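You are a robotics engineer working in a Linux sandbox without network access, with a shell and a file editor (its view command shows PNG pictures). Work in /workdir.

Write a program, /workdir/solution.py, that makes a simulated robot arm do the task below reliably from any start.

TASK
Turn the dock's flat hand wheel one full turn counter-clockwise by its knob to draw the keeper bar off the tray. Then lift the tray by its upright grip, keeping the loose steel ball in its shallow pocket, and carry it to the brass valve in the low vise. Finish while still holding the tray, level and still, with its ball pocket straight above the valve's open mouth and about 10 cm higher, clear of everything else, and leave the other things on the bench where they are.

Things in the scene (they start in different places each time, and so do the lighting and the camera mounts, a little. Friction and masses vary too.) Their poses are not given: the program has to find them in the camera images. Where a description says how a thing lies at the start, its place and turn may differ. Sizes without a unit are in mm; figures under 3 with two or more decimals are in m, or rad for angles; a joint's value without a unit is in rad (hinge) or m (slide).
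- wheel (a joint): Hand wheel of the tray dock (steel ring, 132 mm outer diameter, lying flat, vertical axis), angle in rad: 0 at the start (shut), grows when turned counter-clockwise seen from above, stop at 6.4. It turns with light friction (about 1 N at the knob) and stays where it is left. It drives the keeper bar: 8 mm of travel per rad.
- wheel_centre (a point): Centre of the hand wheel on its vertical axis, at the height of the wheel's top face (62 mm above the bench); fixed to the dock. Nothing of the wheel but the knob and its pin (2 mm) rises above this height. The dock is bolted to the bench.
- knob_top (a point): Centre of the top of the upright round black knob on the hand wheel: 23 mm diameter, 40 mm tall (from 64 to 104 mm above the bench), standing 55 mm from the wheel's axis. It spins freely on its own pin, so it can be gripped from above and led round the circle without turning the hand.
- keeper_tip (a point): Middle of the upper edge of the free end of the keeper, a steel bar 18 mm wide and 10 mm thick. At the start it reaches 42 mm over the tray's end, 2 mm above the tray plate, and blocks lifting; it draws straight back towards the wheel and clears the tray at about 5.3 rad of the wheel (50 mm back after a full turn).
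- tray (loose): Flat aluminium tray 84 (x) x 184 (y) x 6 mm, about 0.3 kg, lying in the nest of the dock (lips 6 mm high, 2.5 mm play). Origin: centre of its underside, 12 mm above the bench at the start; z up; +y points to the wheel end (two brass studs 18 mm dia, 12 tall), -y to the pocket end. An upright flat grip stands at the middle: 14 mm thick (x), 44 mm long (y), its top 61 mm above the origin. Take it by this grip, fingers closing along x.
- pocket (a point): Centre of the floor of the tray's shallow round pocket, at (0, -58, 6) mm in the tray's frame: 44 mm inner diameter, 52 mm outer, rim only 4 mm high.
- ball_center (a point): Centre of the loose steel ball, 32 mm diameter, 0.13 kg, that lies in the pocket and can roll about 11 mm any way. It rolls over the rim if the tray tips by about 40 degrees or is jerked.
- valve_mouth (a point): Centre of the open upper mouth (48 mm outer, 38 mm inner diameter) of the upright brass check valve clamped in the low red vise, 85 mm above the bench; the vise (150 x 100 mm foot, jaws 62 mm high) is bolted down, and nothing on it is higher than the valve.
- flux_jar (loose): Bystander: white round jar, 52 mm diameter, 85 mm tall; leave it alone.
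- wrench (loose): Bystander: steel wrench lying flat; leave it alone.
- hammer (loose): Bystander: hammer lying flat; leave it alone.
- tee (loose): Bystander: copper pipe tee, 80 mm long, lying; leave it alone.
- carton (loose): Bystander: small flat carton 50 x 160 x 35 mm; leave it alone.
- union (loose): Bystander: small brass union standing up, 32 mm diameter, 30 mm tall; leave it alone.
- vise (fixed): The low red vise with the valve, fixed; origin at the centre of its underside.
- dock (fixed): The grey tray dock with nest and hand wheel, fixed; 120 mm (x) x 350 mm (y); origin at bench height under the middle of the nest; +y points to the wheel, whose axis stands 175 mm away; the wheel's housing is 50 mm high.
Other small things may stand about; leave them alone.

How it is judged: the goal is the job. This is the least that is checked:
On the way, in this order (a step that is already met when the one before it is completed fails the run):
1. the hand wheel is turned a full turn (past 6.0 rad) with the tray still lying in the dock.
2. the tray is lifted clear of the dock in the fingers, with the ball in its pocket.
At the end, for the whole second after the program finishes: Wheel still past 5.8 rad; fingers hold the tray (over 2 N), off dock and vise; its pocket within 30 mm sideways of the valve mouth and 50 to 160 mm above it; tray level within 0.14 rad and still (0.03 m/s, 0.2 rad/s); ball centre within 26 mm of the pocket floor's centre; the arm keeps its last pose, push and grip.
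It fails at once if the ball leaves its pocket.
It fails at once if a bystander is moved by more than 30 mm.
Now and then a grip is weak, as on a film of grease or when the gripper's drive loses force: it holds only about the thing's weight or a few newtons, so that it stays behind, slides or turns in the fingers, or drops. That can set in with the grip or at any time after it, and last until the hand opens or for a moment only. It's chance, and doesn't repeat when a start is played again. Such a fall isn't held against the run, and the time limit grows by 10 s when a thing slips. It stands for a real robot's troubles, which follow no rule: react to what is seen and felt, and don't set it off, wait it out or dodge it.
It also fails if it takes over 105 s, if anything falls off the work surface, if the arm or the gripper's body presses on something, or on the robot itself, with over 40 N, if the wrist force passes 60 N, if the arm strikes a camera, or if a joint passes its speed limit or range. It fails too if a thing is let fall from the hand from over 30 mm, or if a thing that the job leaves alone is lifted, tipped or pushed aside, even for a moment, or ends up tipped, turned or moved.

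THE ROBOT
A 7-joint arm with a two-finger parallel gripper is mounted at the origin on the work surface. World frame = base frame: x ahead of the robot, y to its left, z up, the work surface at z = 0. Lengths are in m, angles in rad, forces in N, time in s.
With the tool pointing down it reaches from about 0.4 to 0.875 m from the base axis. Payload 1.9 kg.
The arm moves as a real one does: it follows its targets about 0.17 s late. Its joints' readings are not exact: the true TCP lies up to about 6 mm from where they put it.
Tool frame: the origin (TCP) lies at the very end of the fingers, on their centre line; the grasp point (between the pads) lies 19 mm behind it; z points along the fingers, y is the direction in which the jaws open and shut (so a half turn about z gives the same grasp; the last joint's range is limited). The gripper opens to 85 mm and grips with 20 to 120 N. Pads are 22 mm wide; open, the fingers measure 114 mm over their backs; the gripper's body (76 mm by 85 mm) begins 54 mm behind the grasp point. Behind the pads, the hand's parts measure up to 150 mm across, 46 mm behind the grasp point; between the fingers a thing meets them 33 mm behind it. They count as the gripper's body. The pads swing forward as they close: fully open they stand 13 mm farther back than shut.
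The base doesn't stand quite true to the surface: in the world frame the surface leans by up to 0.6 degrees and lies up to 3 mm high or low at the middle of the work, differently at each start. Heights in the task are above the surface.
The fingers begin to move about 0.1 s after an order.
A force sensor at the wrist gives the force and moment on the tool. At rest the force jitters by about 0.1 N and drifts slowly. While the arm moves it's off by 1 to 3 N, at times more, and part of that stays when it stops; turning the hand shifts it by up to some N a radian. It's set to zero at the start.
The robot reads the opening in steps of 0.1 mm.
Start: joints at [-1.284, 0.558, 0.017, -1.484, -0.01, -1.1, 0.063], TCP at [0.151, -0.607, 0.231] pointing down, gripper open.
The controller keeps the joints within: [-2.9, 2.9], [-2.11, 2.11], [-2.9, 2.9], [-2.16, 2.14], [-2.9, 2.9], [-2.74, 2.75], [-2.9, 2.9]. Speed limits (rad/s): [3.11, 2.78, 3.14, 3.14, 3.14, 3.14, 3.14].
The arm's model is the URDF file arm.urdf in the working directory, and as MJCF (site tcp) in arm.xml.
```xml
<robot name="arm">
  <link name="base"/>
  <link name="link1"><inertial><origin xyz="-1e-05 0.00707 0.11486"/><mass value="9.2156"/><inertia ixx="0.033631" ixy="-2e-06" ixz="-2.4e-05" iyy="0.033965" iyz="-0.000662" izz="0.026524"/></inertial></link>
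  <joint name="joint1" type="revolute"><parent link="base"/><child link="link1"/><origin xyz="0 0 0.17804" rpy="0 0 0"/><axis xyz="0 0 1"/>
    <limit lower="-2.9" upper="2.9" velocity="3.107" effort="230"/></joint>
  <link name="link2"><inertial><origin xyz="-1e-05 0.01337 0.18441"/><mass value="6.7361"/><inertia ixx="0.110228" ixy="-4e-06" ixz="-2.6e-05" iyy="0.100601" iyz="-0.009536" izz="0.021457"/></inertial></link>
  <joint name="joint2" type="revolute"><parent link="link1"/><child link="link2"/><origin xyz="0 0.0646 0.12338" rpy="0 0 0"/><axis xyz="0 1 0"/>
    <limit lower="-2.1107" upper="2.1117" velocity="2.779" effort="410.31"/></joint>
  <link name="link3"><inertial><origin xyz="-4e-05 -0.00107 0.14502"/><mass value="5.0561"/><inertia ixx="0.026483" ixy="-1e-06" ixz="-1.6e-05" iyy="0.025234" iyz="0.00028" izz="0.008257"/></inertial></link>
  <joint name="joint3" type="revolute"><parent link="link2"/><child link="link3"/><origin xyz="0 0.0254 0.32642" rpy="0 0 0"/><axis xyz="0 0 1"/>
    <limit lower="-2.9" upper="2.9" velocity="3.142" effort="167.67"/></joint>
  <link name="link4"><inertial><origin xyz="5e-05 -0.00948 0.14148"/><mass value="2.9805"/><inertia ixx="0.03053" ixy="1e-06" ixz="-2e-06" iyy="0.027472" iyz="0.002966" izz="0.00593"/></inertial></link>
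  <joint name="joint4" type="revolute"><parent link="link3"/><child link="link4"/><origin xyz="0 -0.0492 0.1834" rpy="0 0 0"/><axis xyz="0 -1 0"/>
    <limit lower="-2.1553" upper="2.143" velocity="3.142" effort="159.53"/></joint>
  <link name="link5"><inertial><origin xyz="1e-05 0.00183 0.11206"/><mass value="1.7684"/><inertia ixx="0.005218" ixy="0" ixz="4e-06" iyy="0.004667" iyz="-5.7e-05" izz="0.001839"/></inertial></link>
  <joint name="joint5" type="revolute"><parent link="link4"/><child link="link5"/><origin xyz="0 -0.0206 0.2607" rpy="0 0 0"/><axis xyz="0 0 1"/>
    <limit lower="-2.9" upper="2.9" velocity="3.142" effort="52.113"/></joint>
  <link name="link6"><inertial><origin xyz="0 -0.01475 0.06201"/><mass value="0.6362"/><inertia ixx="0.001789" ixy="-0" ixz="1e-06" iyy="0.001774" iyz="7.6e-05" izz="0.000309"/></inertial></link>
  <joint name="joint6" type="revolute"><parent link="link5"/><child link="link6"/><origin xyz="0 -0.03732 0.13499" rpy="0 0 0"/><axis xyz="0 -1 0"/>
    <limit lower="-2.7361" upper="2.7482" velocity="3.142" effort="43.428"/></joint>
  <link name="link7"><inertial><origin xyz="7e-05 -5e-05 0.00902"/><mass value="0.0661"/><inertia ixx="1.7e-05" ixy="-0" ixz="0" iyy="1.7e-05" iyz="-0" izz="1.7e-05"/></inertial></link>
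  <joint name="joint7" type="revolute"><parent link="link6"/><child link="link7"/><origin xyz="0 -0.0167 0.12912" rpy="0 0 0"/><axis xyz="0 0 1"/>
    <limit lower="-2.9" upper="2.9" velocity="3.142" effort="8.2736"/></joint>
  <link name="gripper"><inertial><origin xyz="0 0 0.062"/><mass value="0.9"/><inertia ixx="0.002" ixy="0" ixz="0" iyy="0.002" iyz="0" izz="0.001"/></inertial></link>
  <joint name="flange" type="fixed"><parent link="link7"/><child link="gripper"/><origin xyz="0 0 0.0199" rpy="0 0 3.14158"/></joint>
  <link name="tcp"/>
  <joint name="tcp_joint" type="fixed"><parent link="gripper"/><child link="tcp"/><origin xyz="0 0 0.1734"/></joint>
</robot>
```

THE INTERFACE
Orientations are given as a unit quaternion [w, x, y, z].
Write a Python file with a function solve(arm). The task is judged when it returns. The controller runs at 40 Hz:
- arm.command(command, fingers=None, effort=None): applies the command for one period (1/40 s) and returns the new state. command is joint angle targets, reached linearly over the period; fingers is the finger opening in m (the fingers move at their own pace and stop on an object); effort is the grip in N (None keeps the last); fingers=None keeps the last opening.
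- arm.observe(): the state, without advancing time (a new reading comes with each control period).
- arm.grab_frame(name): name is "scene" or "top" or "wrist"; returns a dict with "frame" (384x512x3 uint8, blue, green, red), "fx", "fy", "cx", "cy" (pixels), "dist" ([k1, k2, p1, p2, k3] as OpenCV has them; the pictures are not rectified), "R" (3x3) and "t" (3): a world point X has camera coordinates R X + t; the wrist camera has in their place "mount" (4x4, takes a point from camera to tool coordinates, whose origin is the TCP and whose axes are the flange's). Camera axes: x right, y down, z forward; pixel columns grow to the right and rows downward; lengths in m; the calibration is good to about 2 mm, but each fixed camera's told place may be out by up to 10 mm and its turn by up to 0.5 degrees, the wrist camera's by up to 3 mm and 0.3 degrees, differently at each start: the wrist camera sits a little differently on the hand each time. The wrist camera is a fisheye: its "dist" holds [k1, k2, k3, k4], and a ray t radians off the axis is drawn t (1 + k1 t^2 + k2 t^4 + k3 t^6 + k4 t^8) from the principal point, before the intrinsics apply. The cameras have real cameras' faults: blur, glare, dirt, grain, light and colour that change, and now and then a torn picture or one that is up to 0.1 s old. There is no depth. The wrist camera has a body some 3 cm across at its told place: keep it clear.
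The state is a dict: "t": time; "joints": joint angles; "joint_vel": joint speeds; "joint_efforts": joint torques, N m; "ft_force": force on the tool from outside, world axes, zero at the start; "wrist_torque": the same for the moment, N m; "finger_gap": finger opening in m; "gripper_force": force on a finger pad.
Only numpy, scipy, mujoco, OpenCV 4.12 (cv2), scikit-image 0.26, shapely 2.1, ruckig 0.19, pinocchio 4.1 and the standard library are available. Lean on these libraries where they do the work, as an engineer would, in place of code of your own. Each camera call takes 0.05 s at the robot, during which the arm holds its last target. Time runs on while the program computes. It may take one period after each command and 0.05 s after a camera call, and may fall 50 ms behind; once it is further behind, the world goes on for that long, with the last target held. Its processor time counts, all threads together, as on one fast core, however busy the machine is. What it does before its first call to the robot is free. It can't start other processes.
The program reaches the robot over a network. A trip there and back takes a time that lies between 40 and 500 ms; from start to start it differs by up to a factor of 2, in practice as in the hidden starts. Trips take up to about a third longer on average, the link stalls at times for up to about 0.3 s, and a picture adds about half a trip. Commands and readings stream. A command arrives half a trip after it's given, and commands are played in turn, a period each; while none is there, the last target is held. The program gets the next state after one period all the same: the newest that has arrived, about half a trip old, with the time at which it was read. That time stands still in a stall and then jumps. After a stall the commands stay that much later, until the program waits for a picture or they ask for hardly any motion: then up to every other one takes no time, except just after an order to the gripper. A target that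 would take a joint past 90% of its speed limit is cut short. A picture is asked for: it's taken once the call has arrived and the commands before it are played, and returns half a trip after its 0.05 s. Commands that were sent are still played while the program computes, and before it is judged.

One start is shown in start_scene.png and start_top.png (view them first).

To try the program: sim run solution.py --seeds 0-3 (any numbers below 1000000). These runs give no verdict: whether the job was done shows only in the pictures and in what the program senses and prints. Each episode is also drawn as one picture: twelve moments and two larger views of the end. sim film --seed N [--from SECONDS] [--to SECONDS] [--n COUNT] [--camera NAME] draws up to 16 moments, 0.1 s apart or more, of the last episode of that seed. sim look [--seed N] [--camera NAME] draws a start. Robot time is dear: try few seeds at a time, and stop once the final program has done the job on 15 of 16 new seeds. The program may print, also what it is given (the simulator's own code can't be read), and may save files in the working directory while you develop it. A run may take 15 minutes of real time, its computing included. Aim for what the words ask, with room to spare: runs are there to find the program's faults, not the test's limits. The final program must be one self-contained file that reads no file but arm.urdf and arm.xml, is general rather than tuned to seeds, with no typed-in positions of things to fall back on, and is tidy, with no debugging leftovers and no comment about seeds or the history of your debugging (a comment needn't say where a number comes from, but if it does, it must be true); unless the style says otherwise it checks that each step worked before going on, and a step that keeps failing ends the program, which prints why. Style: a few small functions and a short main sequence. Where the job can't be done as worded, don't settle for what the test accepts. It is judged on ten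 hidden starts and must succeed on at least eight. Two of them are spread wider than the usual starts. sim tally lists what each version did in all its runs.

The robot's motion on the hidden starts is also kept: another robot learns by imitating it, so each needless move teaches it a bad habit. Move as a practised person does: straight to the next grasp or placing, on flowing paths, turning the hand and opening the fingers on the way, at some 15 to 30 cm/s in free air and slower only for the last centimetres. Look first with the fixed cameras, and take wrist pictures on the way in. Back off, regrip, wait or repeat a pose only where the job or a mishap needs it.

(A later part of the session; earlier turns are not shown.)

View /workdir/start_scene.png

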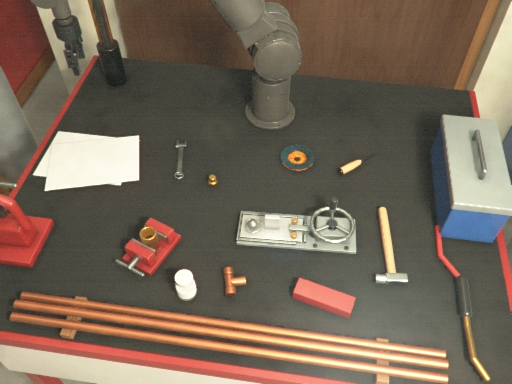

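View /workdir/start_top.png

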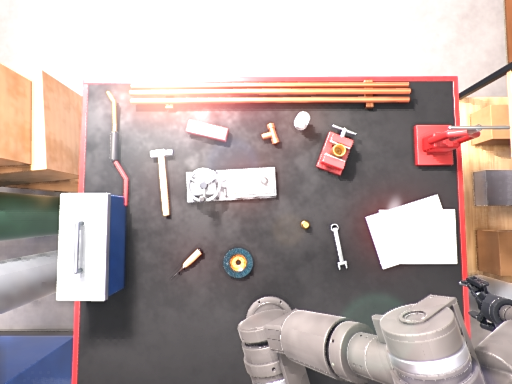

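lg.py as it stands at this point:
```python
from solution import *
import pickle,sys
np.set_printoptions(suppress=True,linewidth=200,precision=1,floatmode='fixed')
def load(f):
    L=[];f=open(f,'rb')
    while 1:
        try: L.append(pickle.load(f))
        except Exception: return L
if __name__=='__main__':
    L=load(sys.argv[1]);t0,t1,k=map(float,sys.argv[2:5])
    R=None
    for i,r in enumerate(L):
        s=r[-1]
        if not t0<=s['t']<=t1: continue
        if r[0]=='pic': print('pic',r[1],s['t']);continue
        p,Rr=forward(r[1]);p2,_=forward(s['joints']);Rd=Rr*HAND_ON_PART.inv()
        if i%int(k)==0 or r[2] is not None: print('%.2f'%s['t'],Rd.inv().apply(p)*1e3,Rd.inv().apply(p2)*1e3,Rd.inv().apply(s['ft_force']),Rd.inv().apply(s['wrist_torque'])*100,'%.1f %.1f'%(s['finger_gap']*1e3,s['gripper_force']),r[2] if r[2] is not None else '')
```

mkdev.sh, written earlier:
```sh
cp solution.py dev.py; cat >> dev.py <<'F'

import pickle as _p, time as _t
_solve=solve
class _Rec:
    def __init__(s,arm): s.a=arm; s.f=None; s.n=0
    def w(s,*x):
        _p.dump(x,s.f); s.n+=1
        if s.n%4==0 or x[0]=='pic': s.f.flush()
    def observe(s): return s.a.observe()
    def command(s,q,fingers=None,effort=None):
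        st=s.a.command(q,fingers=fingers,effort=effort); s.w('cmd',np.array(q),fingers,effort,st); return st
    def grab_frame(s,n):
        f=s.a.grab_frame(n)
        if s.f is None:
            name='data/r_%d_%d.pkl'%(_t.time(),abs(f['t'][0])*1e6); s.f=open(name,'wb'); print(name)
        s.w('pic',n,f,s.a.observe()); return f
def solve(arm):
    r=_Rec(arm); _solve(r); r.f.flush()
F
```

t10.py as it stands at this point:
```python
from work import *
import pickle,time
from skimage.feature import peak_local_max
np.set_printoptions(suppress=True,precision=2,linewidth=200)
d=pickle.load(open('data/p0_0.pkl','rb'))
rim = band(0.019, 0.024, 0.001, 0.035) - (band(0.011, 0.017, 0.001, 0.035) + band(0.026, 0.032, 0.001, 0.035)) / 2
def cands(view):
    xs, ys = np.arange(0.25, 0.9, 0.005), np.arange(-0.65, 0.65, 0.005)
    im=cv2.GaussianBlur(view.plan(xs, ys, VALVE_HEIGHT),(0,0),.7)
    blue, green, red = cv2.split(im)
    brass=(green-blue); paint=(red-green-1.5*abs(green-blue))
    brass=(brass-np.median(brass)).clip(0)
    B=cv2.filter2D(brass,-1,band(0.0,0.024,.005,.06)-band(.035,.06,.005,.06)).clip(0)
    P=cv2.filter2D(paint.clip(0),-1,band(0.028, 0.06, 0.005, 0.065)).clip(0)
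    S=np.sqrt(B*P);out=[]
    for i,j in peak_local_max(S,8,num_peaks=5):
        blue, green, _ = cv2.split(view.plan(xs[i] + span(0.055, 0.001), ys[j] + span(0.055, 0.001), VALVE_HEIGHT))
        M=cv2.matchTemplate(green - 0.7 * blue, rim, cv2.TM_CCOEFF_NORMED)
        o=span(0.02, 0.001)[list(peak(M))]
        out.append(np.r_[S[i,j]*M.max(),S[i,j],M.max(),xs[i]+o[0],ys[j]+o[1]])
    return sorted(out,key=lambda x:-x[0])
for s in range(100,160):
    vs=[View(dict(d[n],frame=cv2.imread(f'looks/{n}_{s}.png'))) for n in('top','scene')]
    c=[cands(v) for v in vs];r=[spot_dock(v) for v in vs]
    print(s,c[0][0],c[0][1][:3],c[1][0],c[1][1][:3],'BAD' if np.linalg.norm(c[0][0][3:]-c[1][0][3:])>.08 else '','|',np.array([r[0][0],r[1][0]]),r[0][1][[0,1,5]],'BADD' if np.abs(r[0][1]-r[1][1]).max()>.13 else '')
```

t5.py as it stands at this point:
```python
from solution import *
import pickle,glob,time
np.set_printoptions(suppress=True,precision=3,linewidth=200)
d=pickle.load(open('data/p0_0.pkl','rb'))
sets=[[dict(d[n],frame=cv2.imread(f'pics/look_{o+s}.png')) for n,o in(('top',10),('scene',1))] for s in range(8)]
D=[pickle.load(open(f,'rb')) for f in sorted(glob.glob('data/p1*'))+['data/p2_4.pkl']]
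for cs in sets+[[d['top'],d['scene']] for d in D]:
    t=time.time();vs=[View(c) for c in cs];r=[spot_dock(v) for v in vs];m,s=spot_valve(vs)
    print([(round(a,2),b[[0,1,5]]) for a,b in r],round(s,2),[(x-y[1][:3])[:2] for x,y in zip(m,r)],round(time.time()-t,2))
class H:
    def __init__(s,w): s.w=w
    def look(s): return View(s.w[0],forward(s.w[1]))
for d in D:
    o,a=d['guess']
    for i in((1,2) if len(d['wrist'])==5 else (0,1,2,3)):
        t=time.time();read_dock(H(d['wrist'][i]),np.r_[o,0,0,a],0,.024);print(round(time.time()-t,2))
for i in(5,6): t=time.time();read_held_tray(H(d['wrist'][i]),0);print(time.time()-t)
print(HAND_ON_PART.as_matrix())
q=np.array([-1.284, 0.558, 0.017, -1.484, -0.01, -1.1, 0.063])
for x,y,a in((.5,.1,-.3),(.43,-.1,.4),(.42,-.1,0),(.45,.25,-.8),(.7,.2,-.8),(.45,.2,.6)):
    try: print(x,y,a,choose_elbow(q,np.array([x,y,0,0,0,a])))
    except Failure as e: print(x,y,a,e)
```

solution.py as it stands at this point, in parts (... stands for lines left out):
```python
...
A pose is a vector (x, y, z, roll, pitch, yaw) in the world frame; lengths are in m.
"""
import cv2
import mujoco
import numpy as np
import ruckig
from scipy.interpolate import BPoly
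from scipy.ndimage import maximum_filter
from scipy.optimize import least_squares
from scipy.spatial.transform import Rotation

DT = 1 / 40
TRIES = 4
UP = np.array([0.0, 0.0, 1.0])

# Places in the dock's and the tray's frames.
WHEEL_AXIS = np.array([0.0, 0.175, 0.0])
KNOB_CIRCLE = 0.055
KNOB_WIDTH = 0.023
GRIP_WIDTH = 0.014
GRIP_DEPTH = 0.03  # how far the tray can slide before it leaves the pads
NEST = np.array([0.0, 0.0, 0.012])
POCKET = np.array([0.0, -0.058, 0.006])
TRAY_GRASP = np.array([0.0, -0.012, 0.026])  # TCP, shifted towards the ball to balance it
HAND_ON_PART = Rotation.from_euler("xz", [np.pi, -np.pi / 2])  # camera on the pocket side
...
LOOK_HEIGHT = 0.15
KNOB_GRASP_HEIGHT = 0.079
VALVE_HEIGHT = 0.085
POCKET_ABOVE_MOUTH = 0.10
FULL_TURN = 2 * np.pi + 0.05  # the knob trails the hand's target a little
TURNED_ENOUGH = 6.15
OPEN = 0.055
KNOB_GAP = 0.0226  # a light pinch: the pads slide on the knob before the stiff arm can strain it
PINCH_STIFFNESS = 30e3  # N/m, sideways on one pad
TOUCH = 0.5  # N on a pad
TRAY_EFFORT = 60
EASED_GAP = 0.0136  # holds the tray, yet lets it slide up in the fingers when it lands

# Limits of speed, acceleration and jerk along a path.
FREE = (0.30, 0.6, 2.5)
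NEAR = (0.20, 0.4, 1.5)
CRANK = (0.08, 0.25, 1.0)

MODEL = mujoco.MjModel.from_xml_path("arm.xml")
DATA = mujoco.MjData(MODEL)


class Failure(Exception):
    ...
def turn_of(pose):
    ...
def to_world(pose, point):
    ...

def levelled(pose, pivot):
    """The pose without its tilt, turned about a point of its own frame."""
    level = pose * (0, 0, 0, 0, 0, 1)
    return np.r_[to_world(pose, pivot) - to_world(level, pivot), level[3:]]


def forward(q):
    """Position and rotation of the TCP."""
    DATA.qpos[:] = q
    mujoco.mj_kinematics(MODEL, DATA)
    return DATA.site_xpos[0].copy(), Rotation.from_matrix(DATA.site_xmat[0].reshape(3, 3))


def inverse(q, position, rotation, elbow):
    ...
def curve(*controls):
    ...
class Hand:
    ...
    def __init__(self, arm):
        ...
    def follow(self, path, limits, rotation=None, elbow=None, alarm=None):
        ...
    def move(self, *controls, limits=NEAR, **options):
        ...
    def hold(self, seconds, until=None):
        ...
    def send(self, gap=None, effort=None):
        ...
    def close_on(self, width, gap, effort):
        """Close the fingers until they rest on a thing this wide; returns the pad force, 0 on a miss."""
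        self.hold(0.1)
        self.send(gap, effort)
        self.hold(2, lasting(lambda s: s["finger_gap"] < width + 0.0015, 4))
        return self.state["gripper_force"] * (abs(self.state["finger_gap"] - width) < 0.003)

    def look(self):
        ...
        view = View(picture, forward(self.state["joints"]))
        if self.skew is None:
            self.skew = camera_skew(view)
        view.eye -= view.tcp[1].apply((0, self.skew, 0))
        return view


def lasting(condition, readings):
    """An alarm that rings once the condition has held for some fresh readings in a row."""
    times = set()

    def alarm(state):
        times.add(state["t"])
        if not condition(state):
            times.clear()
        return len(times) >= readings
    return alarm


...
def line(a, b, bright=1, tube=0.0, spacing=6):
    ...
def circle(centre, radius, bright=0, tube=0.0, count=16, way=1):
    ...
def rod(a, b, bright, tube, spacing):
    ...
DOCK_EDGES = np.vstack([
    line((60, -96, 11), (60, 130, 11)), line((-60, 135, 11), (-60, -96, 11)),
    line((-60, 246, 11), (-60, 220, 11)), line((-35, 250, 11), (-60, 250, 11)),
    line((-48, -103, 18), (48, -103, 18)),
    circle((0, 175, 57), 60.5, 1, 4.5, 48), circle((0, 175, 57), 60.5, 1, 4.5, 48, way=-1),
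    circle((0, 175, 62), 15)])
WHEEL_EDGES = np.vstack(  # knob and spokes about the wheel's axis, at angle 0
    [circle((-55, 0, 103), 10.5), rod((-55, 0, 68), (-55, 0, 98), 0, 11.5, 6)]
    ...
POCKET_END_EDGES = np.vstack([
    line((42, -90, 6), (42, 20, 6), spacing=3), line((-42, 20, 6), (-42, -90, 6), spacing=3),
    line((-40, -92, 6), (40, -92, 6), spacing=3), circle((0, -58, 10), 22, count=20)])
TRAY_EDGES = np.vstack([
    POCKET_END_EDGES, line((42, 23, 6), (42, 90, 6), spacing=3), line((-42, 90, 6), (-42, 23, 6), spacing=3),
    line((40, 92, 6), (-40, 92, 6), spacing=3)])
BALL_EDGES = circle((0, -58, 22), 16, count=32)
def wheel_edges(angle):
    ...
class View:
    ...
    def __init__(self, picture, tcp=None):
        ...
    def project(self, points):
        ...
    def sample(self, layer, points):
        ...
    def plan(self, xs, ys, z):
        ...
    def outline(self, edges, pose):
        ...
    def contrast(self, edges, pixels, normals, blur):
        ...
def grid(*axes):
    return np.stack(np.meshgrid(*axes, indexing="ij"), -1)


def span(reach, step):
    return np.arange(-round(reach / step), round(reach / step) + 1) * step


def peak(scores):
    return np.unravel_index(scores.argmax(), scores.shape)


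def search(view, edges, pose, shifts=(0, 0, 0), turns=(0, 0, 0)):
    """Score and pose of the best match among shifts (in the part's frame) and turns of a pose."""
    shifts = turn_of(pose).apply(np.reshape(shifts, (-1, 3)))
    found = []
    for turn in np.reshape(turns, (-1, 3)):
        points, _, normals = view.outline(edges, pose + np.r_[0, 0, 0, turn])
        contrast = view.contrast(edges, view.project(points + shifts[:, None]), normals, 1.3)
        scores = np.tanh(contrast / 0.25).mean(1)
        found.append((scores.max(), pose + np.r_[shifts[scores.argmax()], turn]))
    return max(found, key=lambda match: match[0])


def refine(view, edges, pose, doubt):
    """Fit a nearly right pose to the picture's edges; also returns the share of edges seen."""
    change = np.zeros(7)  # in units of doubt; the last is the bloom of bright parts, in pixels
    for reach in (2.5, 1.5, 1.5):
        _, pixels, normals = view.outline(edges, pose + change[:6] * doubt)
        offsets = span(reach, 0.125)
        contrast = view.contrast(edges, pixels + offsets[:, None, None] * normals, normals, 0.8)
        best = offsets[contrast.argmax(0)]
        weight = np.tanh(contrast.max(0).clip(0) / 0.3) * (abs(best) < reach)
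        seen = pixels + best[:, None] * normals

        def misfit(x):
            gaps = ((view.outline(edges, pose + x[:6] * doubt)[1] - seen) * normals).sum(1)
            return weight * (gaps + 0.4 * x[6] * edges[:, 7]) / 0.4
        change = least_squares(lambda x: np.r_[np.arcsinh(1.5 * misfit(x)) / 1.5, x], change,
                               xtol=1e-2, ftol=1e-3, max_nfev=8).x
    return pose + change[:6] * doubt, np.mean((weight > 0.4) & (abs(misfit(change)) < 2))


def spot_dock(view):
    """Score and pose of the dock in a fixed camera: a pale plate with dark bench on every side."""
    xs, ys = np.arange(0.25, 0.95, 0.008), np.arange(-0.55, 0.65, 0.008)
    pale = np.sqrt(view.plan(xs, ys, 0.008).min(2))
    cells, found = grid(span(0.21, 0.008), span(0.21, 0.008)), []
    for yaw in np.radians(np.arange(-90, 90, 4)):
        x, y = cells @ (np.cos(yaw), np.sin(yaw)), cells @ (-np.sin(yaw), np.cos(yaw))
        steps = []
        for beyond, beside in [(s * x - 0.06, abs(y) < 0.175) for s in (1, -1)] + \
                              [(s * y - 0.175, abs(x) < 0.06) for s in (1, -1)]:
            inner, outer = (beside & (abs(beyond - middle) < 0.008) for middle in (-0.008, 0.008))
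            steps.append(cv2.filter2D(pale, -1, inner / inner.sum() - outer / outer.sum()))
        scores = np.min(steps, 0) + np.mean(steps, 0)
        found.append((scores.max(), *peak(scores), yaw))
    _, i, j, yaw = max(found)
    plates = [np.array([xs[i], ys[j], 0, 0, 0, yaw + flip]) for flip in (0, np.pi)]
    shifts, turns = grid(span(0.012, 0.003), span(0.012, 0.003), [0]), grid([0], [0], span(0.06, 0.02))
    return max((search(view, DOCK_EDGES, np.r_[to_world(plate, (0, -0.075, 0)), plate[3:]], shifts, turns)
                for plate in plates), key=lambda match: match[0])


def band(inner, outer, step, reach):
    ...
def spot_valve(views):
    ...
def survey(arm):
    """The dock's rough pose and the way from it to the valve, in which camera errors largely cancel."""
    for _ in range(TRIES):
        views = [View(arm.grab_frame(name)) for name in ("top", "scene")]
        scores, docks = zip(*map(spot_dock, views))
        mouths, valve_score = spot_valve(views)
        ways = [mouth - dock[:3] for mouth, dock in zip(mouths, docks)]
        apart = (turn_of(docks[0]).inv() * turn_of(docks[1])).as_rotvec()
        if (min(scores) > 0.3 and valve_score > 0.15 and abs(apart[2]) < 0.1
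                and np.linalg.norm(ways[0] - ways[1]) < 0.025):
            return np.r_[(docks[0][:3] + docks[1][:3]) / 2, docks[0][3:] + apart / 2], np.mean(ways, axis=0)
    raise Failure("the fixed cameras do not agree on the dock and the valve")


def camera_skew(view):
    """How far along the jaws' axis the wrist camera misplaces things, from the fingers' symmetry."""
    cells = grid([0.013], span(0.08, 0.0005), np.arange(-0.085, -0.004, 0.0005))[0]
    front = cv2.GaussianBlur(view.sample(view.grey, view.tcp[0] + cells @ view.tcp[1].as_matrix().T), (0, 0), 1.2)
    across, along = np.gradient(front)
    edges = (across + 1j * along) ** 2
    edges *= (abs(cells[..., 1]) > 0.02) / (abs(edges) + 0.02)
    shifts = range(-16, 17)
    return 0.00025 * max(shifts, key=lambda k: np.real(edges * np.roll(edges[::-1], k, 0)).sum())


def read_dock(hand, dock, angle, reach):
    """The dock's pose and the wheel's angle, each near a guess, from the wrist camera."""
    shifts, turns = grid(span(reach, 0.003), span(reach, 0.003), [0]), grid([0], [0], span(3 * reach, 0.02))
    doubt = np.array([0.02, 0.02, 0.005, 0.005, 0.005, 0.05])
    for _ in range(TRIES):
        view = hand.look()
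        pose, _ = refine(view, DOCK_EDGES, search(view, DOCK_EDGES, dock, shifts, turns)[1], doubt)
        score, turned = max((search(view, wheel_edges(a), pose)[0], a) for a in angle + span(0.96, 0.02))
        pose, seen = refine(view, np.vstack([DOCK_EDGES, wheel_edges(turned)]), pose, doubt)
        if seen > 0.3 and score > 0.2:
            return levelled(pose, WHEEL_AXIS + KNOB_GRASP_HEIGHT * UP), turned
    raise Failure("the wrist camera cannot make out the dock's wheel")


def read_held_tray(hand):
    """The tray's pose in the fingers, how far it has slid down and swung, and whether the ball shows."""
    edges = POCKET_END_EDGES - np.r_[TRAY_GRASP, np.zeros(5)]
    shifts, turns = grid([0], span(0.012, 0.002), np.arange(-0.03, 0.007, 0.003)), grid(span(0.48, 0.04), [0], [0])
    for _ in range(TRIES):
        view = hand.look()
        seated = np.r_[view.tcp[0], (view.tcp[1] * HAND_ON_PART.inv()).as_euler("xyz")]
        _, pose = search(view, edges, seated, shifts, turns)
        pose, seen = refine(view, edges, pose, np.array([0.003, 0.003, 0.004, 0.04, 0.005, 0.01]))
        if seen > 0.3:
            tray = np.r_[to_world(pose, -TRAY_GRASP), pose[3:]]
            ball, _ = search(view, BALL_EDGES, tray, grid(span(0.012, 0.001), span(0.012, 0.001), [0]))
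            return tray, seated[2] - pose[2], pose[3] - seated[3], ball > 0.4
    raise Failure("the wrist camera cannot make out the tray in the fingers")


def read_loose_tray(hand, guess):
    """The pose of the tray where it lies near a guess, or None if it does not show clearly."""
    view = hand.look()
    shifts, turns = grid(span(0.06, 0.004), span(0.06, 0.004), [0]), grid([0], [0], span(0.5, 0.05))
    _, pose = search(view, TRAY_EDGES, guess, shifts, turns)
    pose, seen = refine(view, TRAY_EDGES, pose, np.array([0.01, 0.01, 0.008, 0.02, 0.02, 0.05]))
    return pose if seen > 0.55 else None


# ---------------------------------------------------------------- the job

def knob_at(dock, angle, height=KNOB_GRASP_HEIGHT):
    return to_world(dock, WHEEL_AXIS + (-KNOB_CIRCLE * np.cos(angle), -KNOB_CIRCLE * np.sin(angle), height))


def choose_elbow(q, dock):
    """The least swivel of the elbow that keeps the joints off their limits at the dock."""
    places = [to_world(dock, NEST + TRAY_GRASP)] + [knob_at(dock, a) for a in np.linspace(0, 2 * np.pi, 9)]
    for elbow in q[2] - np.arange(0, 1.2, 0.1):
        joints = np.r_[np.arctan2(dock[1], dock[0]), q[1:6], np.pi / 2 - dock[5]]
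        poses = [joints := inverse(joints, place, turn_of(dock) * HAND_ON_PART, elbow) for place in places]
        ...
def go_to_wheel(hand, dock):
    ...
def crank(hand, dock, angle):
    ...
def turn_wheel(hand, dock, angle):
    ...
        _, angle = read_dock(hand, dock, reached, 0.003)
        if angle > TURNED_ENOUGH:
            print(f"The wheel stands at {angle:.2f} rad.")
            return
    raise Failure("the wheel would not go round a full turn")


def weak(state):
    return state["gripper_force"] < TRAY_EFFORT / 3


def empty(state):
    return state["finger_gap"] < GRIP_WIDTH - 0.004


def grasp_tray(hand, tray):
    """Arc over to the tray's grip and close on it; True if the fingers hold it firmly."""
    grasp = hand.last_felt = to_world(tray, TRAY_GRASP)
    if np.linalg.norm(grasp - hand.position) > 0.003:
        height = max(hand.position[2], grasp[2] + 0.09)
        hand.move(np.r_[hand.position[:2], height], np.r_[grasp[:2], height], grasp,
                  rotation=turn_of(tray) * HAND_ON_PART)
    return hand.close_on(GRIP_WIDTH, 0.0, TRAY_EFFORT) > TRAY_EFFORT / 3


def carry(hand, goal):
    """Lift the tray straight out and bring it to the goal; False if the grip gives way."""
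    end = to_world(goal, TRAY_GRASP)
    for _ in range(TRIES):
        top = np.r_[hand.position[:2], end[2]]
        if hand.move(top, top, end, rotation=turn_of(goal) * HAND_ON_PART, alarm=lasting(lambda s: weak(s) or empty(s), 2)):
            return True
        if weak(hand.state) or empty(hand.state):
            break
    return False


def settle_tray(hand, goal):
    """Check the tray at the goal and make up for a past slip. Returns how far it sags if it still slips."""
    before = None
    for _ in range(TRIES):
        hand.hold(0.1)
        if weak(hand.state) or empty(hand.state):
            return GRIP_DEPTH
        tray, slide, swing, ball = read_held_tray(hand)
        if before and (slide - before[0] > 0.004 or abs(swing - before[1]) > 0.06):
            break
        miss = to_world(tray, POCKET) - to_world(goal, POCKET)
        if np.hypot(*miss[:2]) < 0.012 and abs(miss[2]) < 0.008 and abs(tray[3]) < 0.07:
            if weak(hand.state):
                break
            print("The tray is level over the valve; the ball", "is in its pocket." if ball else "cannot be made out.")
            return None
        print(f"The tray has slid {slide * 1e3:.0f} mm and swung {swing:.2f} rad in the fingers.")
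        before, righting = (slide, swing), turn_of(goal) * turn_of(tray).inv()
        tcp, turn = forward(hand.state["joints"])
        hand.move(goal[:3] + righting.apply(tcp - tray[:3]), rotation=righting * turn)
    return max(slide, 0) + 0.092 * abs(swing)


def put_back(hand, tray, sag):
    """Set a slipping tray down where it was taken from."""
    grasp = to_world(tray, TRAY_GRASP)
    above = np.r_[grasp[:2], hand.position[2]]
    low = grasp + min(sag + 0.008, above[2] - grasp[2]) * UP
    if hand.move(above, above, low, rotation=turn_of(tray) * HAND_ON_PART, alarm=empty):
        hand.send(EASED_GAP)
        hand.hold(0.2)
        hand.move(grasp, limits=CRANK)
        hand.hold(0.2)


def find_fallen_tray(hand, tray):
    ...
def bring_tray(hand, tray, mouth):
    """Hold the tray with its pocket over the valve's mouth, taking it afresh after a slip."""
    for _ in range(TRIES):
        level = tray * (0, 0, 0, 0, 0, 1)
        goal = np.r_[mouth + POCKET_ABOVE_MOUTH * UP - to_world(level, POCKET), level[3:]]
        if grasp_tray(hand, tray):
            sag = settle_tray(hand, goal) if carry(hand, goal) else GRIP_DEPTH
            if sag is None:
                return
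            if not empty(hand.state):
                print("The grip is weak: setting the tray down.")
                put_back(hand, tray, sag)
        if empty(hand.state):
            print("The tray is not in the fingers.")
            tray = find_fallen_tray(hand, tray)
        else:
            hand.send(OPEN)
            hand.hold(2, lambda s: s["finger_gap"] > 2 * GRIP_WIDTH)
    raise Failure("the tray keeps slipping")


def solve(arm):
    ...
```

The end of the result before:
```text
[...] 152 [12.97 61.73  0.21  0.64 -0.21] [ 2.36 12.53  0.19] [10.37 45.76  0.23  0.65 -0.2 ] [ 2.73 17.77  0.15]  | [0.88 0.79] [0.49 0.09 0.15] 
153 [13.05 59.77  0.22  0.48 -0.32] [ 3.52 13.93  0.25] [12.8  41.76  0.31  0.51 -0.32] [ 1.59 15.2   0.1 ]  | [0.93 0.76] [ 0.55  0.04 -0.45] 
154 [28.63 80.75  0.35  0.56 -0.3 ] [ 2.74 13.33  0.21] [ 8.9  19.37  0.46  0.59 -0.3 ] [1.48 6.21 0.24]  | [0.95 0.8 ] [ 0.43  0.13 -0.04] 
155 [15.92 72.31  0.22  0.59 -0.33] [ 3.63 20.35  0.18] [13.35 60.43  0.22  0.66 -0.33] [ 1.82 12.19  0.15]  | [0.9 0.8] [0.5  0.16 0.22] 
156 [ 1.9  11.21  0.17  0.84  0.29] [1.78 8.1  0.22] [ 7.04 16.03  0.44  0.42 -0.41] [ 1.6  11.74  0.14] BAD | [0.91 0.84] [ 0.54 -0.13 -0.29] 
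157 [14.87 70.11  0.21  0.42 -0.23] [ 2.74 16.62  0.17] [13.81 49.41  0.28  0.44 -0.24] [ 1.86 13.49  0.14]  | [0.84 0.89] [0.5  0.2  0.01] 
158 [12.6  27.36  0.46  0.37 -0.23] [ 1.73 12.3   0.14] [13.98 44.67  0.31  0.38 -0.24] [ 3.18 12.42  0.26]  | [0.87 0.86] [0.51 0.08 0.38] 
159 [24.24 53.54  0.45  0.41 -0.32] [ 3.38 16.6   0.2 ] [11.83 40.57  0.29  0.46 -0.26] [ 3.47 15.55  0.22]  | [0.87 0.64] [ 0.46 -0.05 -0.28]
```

```bash
cd /workdir; cat > t11.py <<'E'
exec(open('t10.py').read().split('for s in range')[0])
def cands(view):
    xs, ys = np.arange(0.25, 0.9, 0.005), np.arange(-0.65, 0.65, 0.005)
    blue, green, red = cv2.split(cv2.GaussianBlur(view.plan(xs, ys, VALVE_HEIGHT),(0,0),.7))
    brass=(green-blue); paint=(red-green-1.5*abs(green-blue))
    B=cv2.filter2D(brass.clip(0),-1,band(0.0,0.024,.005,.06)-band(.035,.06,.005,.06)).clip(0)
    P=cv2.filter2D(paint.clip(0),-1,band(0.028, 0.06, 0.005, 0.065)).clip(0)
    S=np.sqrt(B*P);out=[]
    a=np.arange(32)*np.pi/16;U=np.c_[np.cos(a),np.sin(a),0*a]
    G=view.image[...,1].astype('f4')
    for i,j in peak_local_max(S,8,num_peaks=4):
        C=grid(xs[i]+span(.02,.001),ys[j]+span(.02,.001),[VALVE_HEIGHT]).reshape(-1,1,3)
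        inn,on,out_=[view.sample(G,C+r*U) for r in(.015,.0215,.028)]
        M=(np.tanh((on-inn)/15)+np.tanh((on-out_)/15)).mean(1)/2
        out.append(np.r_[np.sqrt(S[i,j])*M.max(),S[i,j],M.max(),C[M.argmax(),0,:2]])
    return sorted(out,key=lambda x:-x[0])
ims=[[],[]];T=[]
for s in range(100,160):
    vs=[View(dict(d[n],frame=cv2.imread(f'looks/{n}_{s}.png'))) for n in('top','scene')]
    c=[cands(v) for v in vs];T.append([c[0][0][0],c[1][0][0],c[0][1][0],c[1][1][0]])
    if min(T[-1][:2])<3.5 or max(T[-1][2:])>2.6: print(s,c[0][0],c[0][1][:3],c[1][0],c[1][1][:3],'BAD' if np.linalg.norm(c[0][0][3:]-c[1][0][3:])>.08 else '')
    for k in(0,1):
        im=vs[k].plan(c[k][0][3]+span(.04,.0005),c[k][0][4]+span(.04,.0005),.085).astype('u1');cv2.circle(im,(80,80),43,(255,0,0),1);ims[k].append(cv2.resize(im,(130,130)))
T=np.array(T);print(np.sort(T[:,:2].max(1))[:8],np.sort(T[:,2:].max(1))[-8:])
im=ims[0]+ims[1];cv2.imwrite('m.png',np.vstack([np.hstack(im[i:i+15]) for i in range(0,120,15)]))
E
python t11.py
```

View /workdir/m.png

```text
102 [ 3.43 31.22  0.61  0.47 -0.19] [ 2.07 12.51  0.59] [ 5.24 58.93  0.68  0.48 -0.21] [ 2.26 27.29  0.43] 
103 [ 7.22 87.52  0.77  0.54 -0.36] [ 2.81 27.64  0.53] [ 3.94 51.89  0.55  0.53 -0.36] [ 1.36 14.19  0.36] 
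113 [ 7.27 63.51  0.91  0.48 -0.32] [ 2.85 18.98  0.65] [ 6.96 50.98  0.98  0.51 -0.28] [ 2.47 17.66  0.59] 
123 [ 7.73 63.39  0.97  0.37 -0.25] [ 1.96 16.24  0.49] [ 3.26 33.12  0.57  0.41 -0.26] [1.51 8.64 0.51] 
127 [ 5.96 41.82  0.92  0.52 -0.2 ] [ 2.09 14.66  0.55] [ 3.27 23.77  0.67  0.58 -0.2 ] [ 0.89 14.48  0.23] 
129 [ 6.3  44.69  0.94  0.49 -0.39] [ 2.01 12.31  0.57] [ 3.49 18.77  0.8   0.51 -0.35] [ 0.89 12.32  0.25] 
131 [ 8.34 75.4   0.96  0.45 -0.25] [1.41 9.61 0.46] [ 1.2  16.69  0.29  0.52 -0.22] [ 1.08 16.16  0.27] 
132 [ 8.41 70.97  1.    0.55 -0.39] [ 1.66 16.81  0.41] [ 3.3  20.29  0.73  0.55 -0.39] [1.66 9.84 0.53] 
134 [ 4.24 25.48  0.84  0.45 -0.24] [ 2.79 22.24  0.59] [ 6.65 46.05  0.98  0.48 -0.25] [ 1.37 24.14  0.28] 
142 [ 7.85 73.08  0.92  0.48 -0.41] [ 1.27 15.83  0.32] [ 3.28 22.64  0.69  0.53 -0.39] [ 0.6  12.04  0.17] 
143 [ 3.91 30.12  0.71  0.48 -0.35] [ 1.72 13.62  0.47] [ 3.37 14.36  0.89  0.46 -0.31] [ 0.73 13.22  0.2 ] 
150 [ 4.22 39.15  0.67  0.62 -0.24] [ 1.14 10.6   0.35] [ 2.34 15.33  0.6   0.59 -0.23] [0.59 8.24 0.2 ] 
156 [1.41 8.01 0.5  0.75 0.09] [ 1.11 12.65  0.31] [ 2.61 16.4   0.65  0.42 -0.41] [ 1.08 15.81  0.27] BAD
[2.61 3.73 3.91 4.22 4.79 4.99 5.11 5.24] [2.41 2.44 2.44 2.52 2.57 2.79 2.81 2.85]
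```

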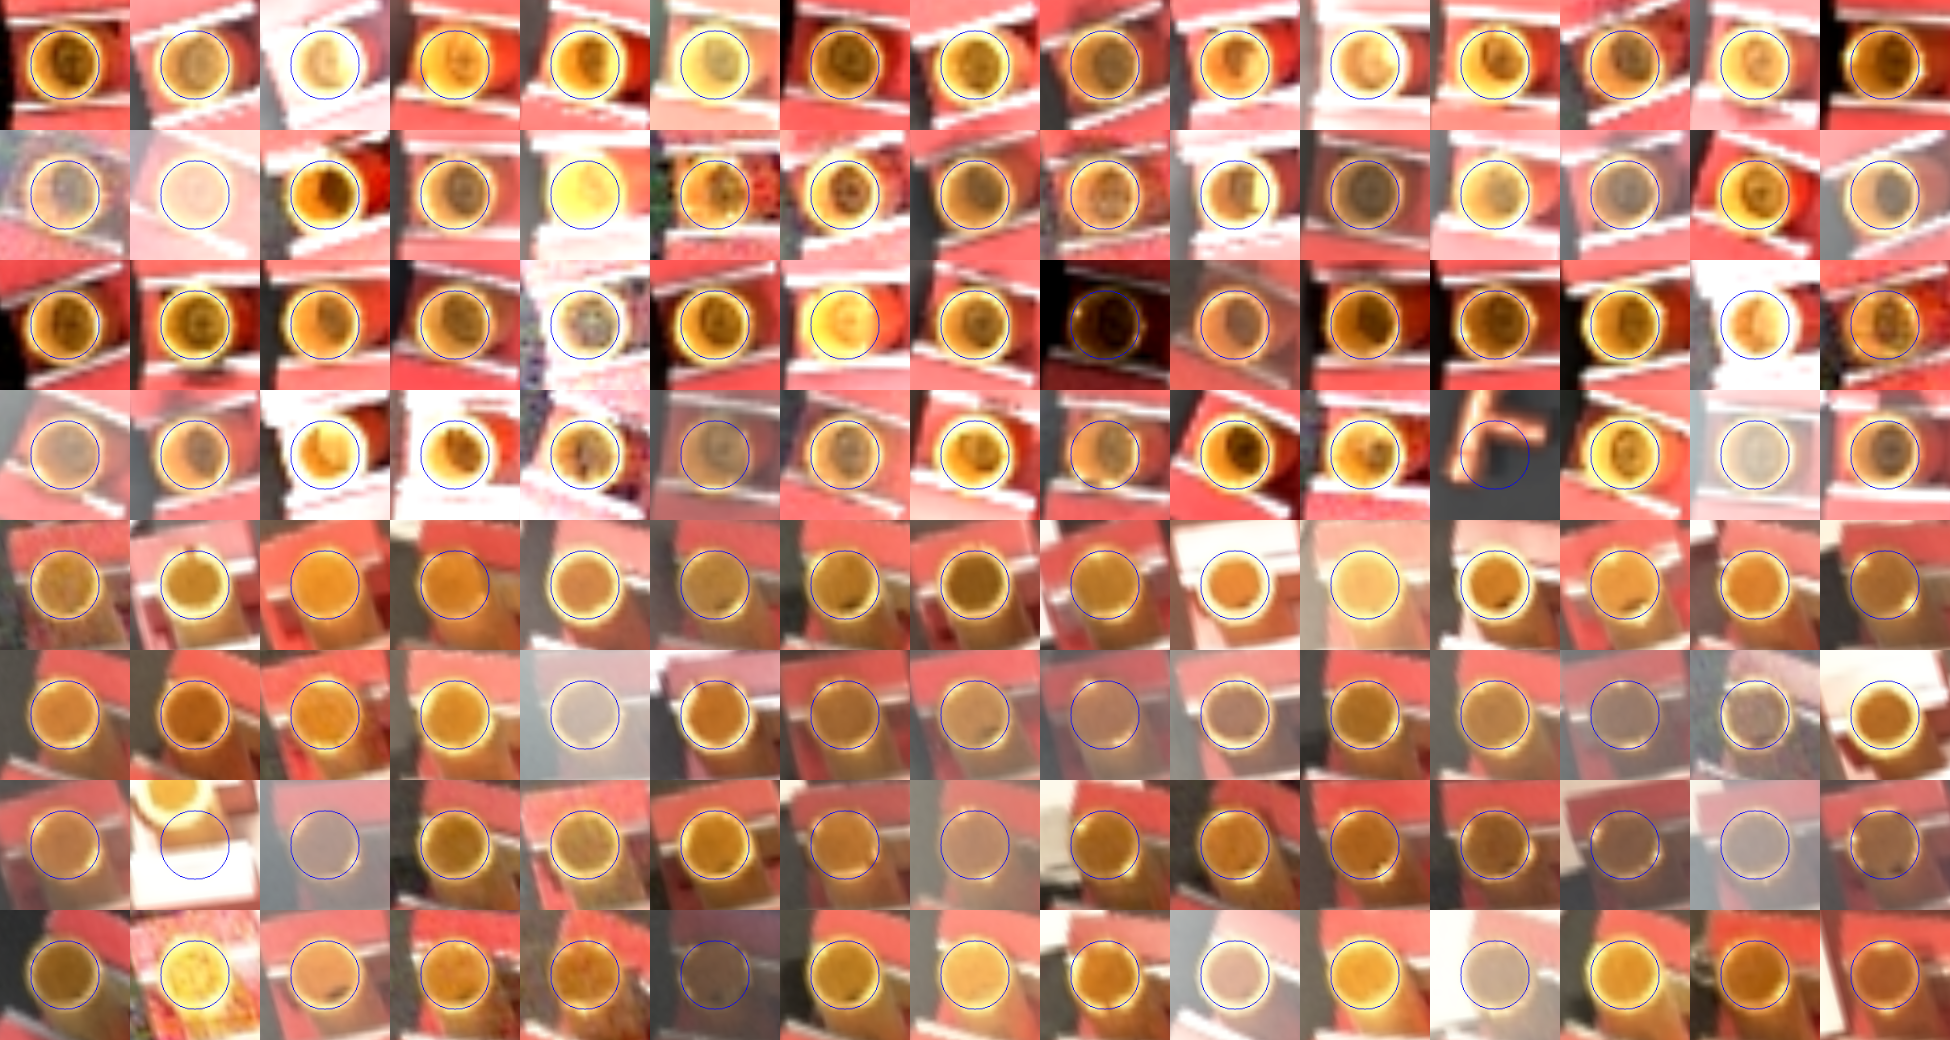

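```bash
cd /workdir; python - <<'E'
s=open('work.py').read()
def rep(a,b):
    global s
    assert s.count(a)==1,a
    s=s.replace(a,b)
def block(start,end,new):
    global s
    a=s.index(start);b=s.index(end,a);s=s[:a]+new+s[b:]
rep("from scipy.ndimage import maximum_filter\n","")
rep("import Rotation\n","import Rotation\nfrom skimage.feature import peak_local_max\n")
rep("NEAR = (0.20, 0.4, 1.5)\n","NEAR = (0.22, 0.5, 2.0)\nCARRY = (0.18, 0.35, 1.2)\n")
rep("        self.hold(0.1)\n        self.send(gap","        self.hold(0.15)\n        self.send(gap")
rep('''def peak(scores):
    return np.unravel_index(scores.argmax(), scores.shape)


''','')
rep("*peak(scores)","*np.unravel_index(scores.argmax(), scores.shape)")
block("def band(","def camera_skew",'''def band(inner, outer):
    """An averaging kernel shaped as a ring, for a grid of 5 mm."""
    radius = np.linalg.norm(grid(span(0.065, 0.005), span(0.065, 0.005)), axis=2)
    kernel = np.clip(np.minimum(radius - inner, outer - radius) / 0.005 + 0.5, 0, 1)
    return kernel / kernel.sum()


def spot_valve(view):
    """Score and place of the valve's mouth in a fixed camera: a bright rim on brass amid red paint."""
    xs, ys = np.arange(0.25, 0.9, 0.005), np.arange(-0.65, 0.65, 0.005)
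    blue, green, red = cv2.split(cv2.GaussianBlur(view.plan(xs, ys, VALVE_HEIGHT), (0, 0), 0.7))
    brass = cv2.filter2D((green - blue).clip(0), -1, band(0, 0.024) - band(0.035, 0.06))
    paint = cv2.filter2D((red - green - 1.5 * abs(green - blue)).clip(0), -1, band(0.028, 0.06))
    colour = (brass.clip(0) * paint.clip(0)) ** 0.25
    spokes, found = circle((0, 0, 0), 1e3, count=32)[:, :3], [(0, np.zeros(3))]
    for i, j in peak_local_max(colour, 8, num_peaks=4):
        centres = grid(xs[i] + span(0.02, 0.001), ys[j] + span(0.02, 0.001), [VALVE_HEIGHT]).reshape(-1, 1, 3)
        inside, rim, outside = (view.sample(view.image[..., 1].astype("f4"), centres + radius * spokes)
                                for radius in (0.015, 0.0215, 0.028))
        ridge = (np.tanh((rim - inside) / 12) + np.tanh((rim - outside) / 12)).mean(1) / 2
        found.append((colour[i, j] * ridge.max(), centres[ridge.argmax(), 0]))
    return best(found)


def survey(arm):
    """The dock's rough pose and the way from it to the valve, in which camera errors largely cancel.

    Glare can blind either camera, so the clearer one leads and the other counts where it agrees."""
    for _ in range(TRIES):
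        views = [View(arm.grab_frame(name)) for name in ("top", "scene")]
        docks = [spot_dock(view) for view in views]
        dock_score, dock = best(docks)
        agrees = [np.linalg.norm(pose[:2] - dock[:2]) < 0.05 and abs(pose[5] - dock[5]) < 0.12 for _, pose in docks]
        own_docks = [pose if agreed else dock for (_, pose), agreed in zip(docks, agrees)]
        ways = [(score, mouth - own[:3]) for (score, mouth), own in zip(map(spot_valve, views), own_docks)]
        valve_score, way = best(ways)
        print("survey", np.round([d[0] for d in docks], 2), agrees, [(round(a, 1), b.round(3)) for a, b in ways])  #DBG
        if dock_score > 0.5 and valve_score > 2.3:
            return np.mean(own_docks, 0), np.mean([w for _, w in ways if np.linalg.norm(w - way) < 0.025], 0)
    raise Failure("the fixed cameras cannot make out the dock and the valve")


''')
rep("def search(",'''def best(matches):
    return max(matches, key=lambda match: match[0])


def search(''')
rep("    return max(found, key=lambda match: match[0])","    return best(found)")
rep('''    return max((search(view, DOCK_EDGES, np.r_[to_world(plate, (0, -0.075, 0)), plate[3:]], shifts, turns)
                for plate in plates), key=lambda match: match[0])''','''    return best(search(view, DOCK_EDGES, np.r_[to_world(plate, (0, -0.075, 0)), plate[3:]], shifts, turns)
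                for plate in plates)''')
rep('''        best = offsets[contrast.argmax(0)]
        weight = np.tanh(contrast.max(0).clip(0) / 0.3) * (abs(best) < reach)
        seen = pixels + best[:, None] * normals''','''        found = offsets[contrast.argmax(0)]
        weight = np.tanh(contrast.max(0).clip(0) / 0.3) * (abs(found) < reach)
        seen = pixels + found[:, None] * normals''')
rep('''    for _ in range(TRIES):
        view = hand.look()
        pose, _ = refine''','''    for attempt in range(TRIES):
        if attempt > 1:  # not just a torn picture: get out of the glare
            spot = knob_at(dock, attempt * np.pi / 2, LOOK_HEIGHT + 0.01 * attempt)
            hand.move(np.r_[hand.position[:2], spot[2]], np.r_[hand.position[:2], spot[2]], spot)
        view = hand.look()
        pose, _ = refine''')
rep("if seen > 0.3 and score > 0.2","if seen > 0.4 and score > 0.2")
block("def read_held_tray","def read_loose_tray",'''def read_held_tray(hand):
    """The tray's pose, how far it has slid and swung in the fingers and whether the ball shows; or None."""
    view = hand.look()
    edges = POCKET_END_EDGES - np.r_[TRAY_GRASP, np.zeros(5)]
    seated = np.r_[view.tcp[0], (view.tcp[1] * HAND_ON_PART.inv()).as_euler("xyz")]
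    shifts, turns = grid([0], span(0.012, 0.002), span(0.018, 0.003) - 0.012), grid(span(0.48, 0.04), [0], [0])
    _, pose = search(view, edges, seated, shifts, turns)
    pose, seen = refine(view, edges, pose, np.array([0.003, 0.003, 0.004, 0.04, 0.005, 0.01]))
    tray = np.r_[to_world(pose, -TRAY_GRASP), pose[3:]]
    ball, _ = search(view, BALL_EDGES, tray, grid(span(0.012, 0.001), span(0.012, 0.001), [0]))
    print("held", turn_of(seated).inv().apply(pose[:3] - view.tcp[0]).round(4), pose[3:].round(3), round(seen, 2), round(ball, 2))  #DBG
    return (tray, seated[2] - pose[2], pose[3] - seated[3], ball > 0.4) if seen > 0.35 else None


''')
rep("seen > 0.55","seen > 0.6")
block("def weak(","def grasp_tray",'''def weak(state):
    return state["gripper_force"] < TRAY_EFFORT / 3 or empty(state)


''')
rep("def lasting(",'''def empty(state):
    return state["finger_gap"] < GRIP_WIDTH - 0.004


def lasting(''')
block("def carry(","def put_back",'''def carry(hand, goal):
    """Lift the tray straight out and bring it to the goal; False if the grip gives way."""
    end, rotation = to_world(goal, TRAY_GRASP), turn_of(goal) * HAND_ON_PART
    for _ in range(TRIES):
        top = np.r_[hand.position[:2], end[2]]
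        if hand.move(top, top, end, limits=CARRY, rotation=rotation, alarm=lasting(weak, 2)):
            return True
        if weak(hand.state):
            break
    return False


def settle_tray(hand, goal):
    """Check the tray at the goal and make up for a past slip; returns success and how far it sags."""
    before = None
    for _ in range(TRIES):
        sight = read_held_tray(hand)
        if weak(hand.state):
            return False, GRIP_DEPTH
        if sight is None:
            continue
        tray, slide, swing, ball = sight
        if before and (slide - before[0] > 0.004 or abs(swing - before[1]) > 0.06):
            return False, max(slide, 0) + TRAY_HALF_LENGTH * abs(swing)
        miss = to_world(tray, POCKET) - to_world(goal, POCKET)
        if np.hypot(*miss[:2]) < 0.012 and abs(miss[2]) < 0.009 and abs(tray[3]) < 0.07:
            print("The tray is level over the valve; the ball", "is in its pocket." if ball else "does not show.")
            return True, 0
        print(f"The tray has slid {slide * 1e3:.0f} mm and swung {swing:.2f} rad in the fingers.")
        before, righting = (slide, swing), turn_of(goal) * turn_of(tray).inv()
        tcp, turn = forward(hand.state["joints"])
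        hand.move(goal[:3] + righting.apply(tcp - tray[:3]), limits=CARRY, rotation=righting * turn)
    raise Failure("the fingers hold the tray over the valve, but the wrist camera cannot confirm its pose")


''')
rep("NEST = np","TRAY_HALF_LENGTH = 0.092\nNEST = np")
rep("low, rotation=turn_of(tray)","low, limits=CARRY, rotation=turn_of(tray)")
rep('''            sag = settle_tray(hand, goal) if carry(hand, goal) else GRIP_DEPTH
            if sag is None:''','''            done, sag = settle_tray(hand, goal) if carry(hand, goal) else (False, GRIP_DEPTH)
            if done:''')
rep('''def knob_at(dock, angle, height=KNOB_GRASP_HEIGHT):
    return to_world(dock, WHEEL_AXIS + (-KNOB_CIRCLE * np.cos(angle), -KNOB_CIRCLE * np.sin(angle), height))


''','')
rep("def forward(q)",'''def knob_at(dock, angle, height=KNOB_GRASP_HEIGHT):
    return to_world(dock, WHEEL_AXIS + (-KNOB_CIRCLE * np.cos(angle), -KNOB_CIRCLE * np.sin(angle), height))


def forward(q)''')
open('work.py','w').write(s)
s=open('mkdev.sh').read()
s=s.replace("for m in A B C;","for m in A B C D E;").replace("        st=dict(s.a.command","""        if MODE=='D':   # let go low over the bench, after a detour
            if s.on=='t' and s.nt==1:
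                if s.k==112: fingers=.0141
                if s.k==116: fingers=0.
                if 110<s.k<125: fake=60.
        if MODE=='E':   # slide: light hold for a moment
            if s.on=='t' and s.nt==1:
                if s.k==52: fingers=.01405
                if s.k==53: fingers=.0139
                if s.k==58: fingers=0.
                if 50<s.k<90: fake=60.
        st=dict(s.a.command""")
s=s.split("cp dev.py devv.py")[0]+"for m"+s.split("for m",1)[1]
open('mkdev.sh','w').write(s)
E
sh mkdev.sh; cat > t12.py <<'E'
from work import *
import pickle,io,contextlib
from lg import load
d=pickle.load(open('data/p0_0.pkl','rb'))
class A:
    def __init__(s,k): s.k=k
    def grab_frame(s,n): return dict(d[n],frame=cv2.imread(f'looks/{n}_{s.k}.png'))
q=np.array([-1.284, 0.558, 0.017, -1.484, -0.01, -1.1, 0.063])
for k in range(100,160):
    with contextlib.redirect_stdout(io.StringIO()) as o: dock,w=survey(A(k))
    try: e=round(choose_elbow(q,dock),1)
    except Failure: e='FAIL'
    print(k,(dock[:2]+w[:2]).round(2).tolist(),round(float(np.hypot(*to_world(dock,WHEEL_AXIS)[:2])),3),e,end=' | ' if k%3 else '\n')
E
python t12.py; echo; sim run injA.py --seeds 11;  sim run injD.py --seeds 14; sim run injE.py --seeds 15
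```

```text
100 [0.54, -0.23] 0.576 0.0 | 101 [0.45, -0.25] 0.535 0.0 | 102 [0.48, -0.2] 0.499 -0.2
103 [0.54, -0.36] 0.632 0.0 | 104 [0.51, -0.33] 0.583 0.0 | 105 [0.6, -0.29] 0.564 0.0
106 [0.54, -0.23] 0.644 0.0 | 107 [0.41, -0.26] 0.589 0.0 | 108 [0.41, -0.32] 0.716 0.0
109 [0.59, -0.25] 0.64 0.0 | 110 [0.46, -0.25] 0.593 0.0 | 111 [0.61, -0.23] 0.532 -0.1
112 [0.61, -0.24] 0.569 -0.1 | 113 [0.49, -0.3] 0.554 0.0 | 114 [0.5, -0.4] 0.664 0.0
115 [0.59, -0.26] 0.542 0.0 | 116 [0.55, -0.21] 0.629 0.0 | 117 [0.53, -0.38] 0.646 0.0
118 [0.5, -0.28] 0.523 -0.2 | 119 [0.56, -0.39] 0.617 0.0 | 120 [0.51, -0.33] 0.655 0.0
121 [0.47, -0.25] 0.691 0.0 | 122 [0.62, -0.3] 0.59 0.0 | 123 [0.39, -0.26] 0.607 0.0
124 [0.59, -0.33] 0.514 0.0 | 125 [0.46, -0.18] 0.707 0.0 | 126 [0.58, -0.36] 0.658 0.0
127 [0.52, -0.2] 0.471 -0.4 | 128 [0.54, -0.17] 0.694 0.0 | 129 [0.5, -0.37] 0.485 -0.3
130 [0.47, -0.26] 0.541 -0.2 | 131 [0.45, -0.25] 0.543 0.0 | 132 [0.55, -0.39] 0.523 0.0
133 [0.54, -0.33] 0.488 -0.3 | 134 [0.47, -0.24] 0.604 0.0 | 135 [0.52, -0.24] 0.678 0.0
136 [0.52, -0.29] 0.521 0.0 | 137 [0.48, -0.25] 0.608 0.0 | 138 [0.48, -0.35] 0.506 -0.3
139 [0.54, -0.33] 0.53 0.0 | 140 [0.58, -0.36] 0.646 0.0 | 141 [0.54, -0.36] 0.648 0.0
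142 [0.5, -0.42] 0.497 -0.2 | 143 [0.47, -0.34] 0.645 0.0 | 144 [0.51, -0.3] 0.608 0.0
145 [0.54, -0.35] 0.525 0.0 | 146 [0.51, -0.29] 0.629 0.0 | 147 [0.65, -0.27] 0.564 0.0
148 [0.59, -0.26] 0.631 0.0 | 149 [0.39, -0.28] 0.529 0.0 | 150 [0.6, -0.23] 0.554 0.0
151 [0.51, -0.23] 0.51 -0.1 | 152 [0.64, -0.21] 0.541 0.0 | 153 [0.49, -0.32] 0.666 0.0
154 [0.57, -0.31] 0.538 -0.1 | 155 [0.59, -0.33] 0.567 0.0 | 156 [0.43, -0.42] 0.597 0.0
157 [0.43, -0.24] 0.62 0.0 | 158 [0.37, -0.24] 0.512 -0.1 | 159 [0.41, -0.32] 0.525 -0.1

seed 11: ran (34.37 s, 1.18 s of it while the program computed)
  peaks (forces smoothed over 0.04 s; joint_speed as a share of its limit): {'wrist_N': 23.58, 'joint_speed': 0.3}
  printed:
    data/r_1799220054_56566.pkl
    survey [0.68 0.86] [np.True_, np.True_] [(np.float32(0.6), array([0.374, 0.578, 0.085])), (np.float32(6.6), array([ 0.076, -0.389,  0.085]))]
    dock [ 0.5059  0.023  -0.0033  0.0092  0.0046 -0.7539] 0.75 wheel 0.0 0.84 skew 0.0005
    offset 0.74 [-6.5  2.8 11.5] 7.682838141918182
    Lost the knob near 3.1 rad.
    dock [ 0.5043  0.0226 -0.0014  0.0148 -0.0083 -0.7577] 0.74 wheel 3.12 0.89 skew 0.0005
    offset 0.43 [-1.8  1.4  9.1] 7.751209661364555
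    dock [ 0.5054  0.0212 -0.0014  0.0125 -0.0118 -0.7542] 0.56 wheel 6.27 0.83 skew 0.0005
    The wheel stands at 6.27 rad.
    The tray is not in the fingers.
    loose [ 0.518   0.0105  0.0077 -0.001   0.0086 -0.7556] 0.58
    held [-0.0001 -0.003  -0.0005] [ 0.006  0.    -0.752] 0.89 0.8
    The tray is level over the valve; the ball is in its pocket.
seed 11 drawn, picture: /workdir/pics/film_23_11.png
1 run
seed 14: ran (24.06 s, 0.83 s of it while the program computed)
  peaks (forces smoothed over 0.04 s; joint_speed as a share of its limit): {'wrist_N': 18.22, 'joint_speed': 0.23}
  printed:
    data/r_1799220188_26518.pkl
    survey [0.74 0.85] [np.True_, np.True_] [(np.float32(2.8), array([ 0.107, -0.377,  0.085])), (np.float32(7.1), array([ 0.102, -0.376,  0.085]))]
    dock [ 5.041e-01  1.250e-02  4.000e-03  3.000e-04 -8.700e-03  8.230e-02] 0.77 wheel 0.0 0.88 skew 0.0005
    offset 0.83 [-5.5  0.1 13.7] 7.283303216099739
    dock [ 5.047e-01  1.140e-02  5.400e-03  3.000e-04 -8.700e-03  8.230e-02] 0.62 wheel 6.29 0.75 skew 0.0005
    The wheel stands at 6.29 rad.
    held [ 0.0009 -0.0017 -0.032 ] [-0.021  0.001  0.086] 0.9 0.9
    The tray has slid 32 mm and swung -0.02 rad in the fingers.
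    held [ 0.0009 -0.0018 -0.0327] [0.006 0.001 0.081] 0.93 0.92
    The tray is level over the valve; the ball is in its pocket.
seed 14 drawn, picture: /workdir/pics/film_24_14.png
1 run
seed 15: ran (21.17 s, 0.79 s of it while the program computed)
  peaks (forces smoothed over 0.04 s; joint_speed as a share of its limit): {'wrist_N': 19.27, 'joint_speed': 0.26}
  printed:
    data/r_1799220294_50783.pkl
    survey [0.88 0.85] [np.True_, np.True_] [(np.float32(3.7), array([ 0.156, -0.219,  0.085])), (np.float32(6.6), array([ 0.162, -0.216,  0.085]))]
    dock [ 5.039e-01 -4.010e-02 -5.000e-04  7.700e-03 -2.800e-03 -2.530e-01] 0.69 wheel 0.0 0.81 skew -0.00275
    offset 1.7 [-8.6  2.  13. ] 7.7152905240654945
    dock [ 0.5034 -0.0406  0.0008  0.0125 -0.003  -0.2519] 0.48 wheel 6.35 0.69 skew -0.00275
    The wheel stands at 6.35 rad.
    held [ 0.0004 -0.0039 -0.0011] [-0.005  0.    -0.252] 0.84 0.63
    The tray is level over the valve; the ball is in its pocket.
seed 15 drawn, picture: /workdir/pics/film_25_15.png
1 run
```

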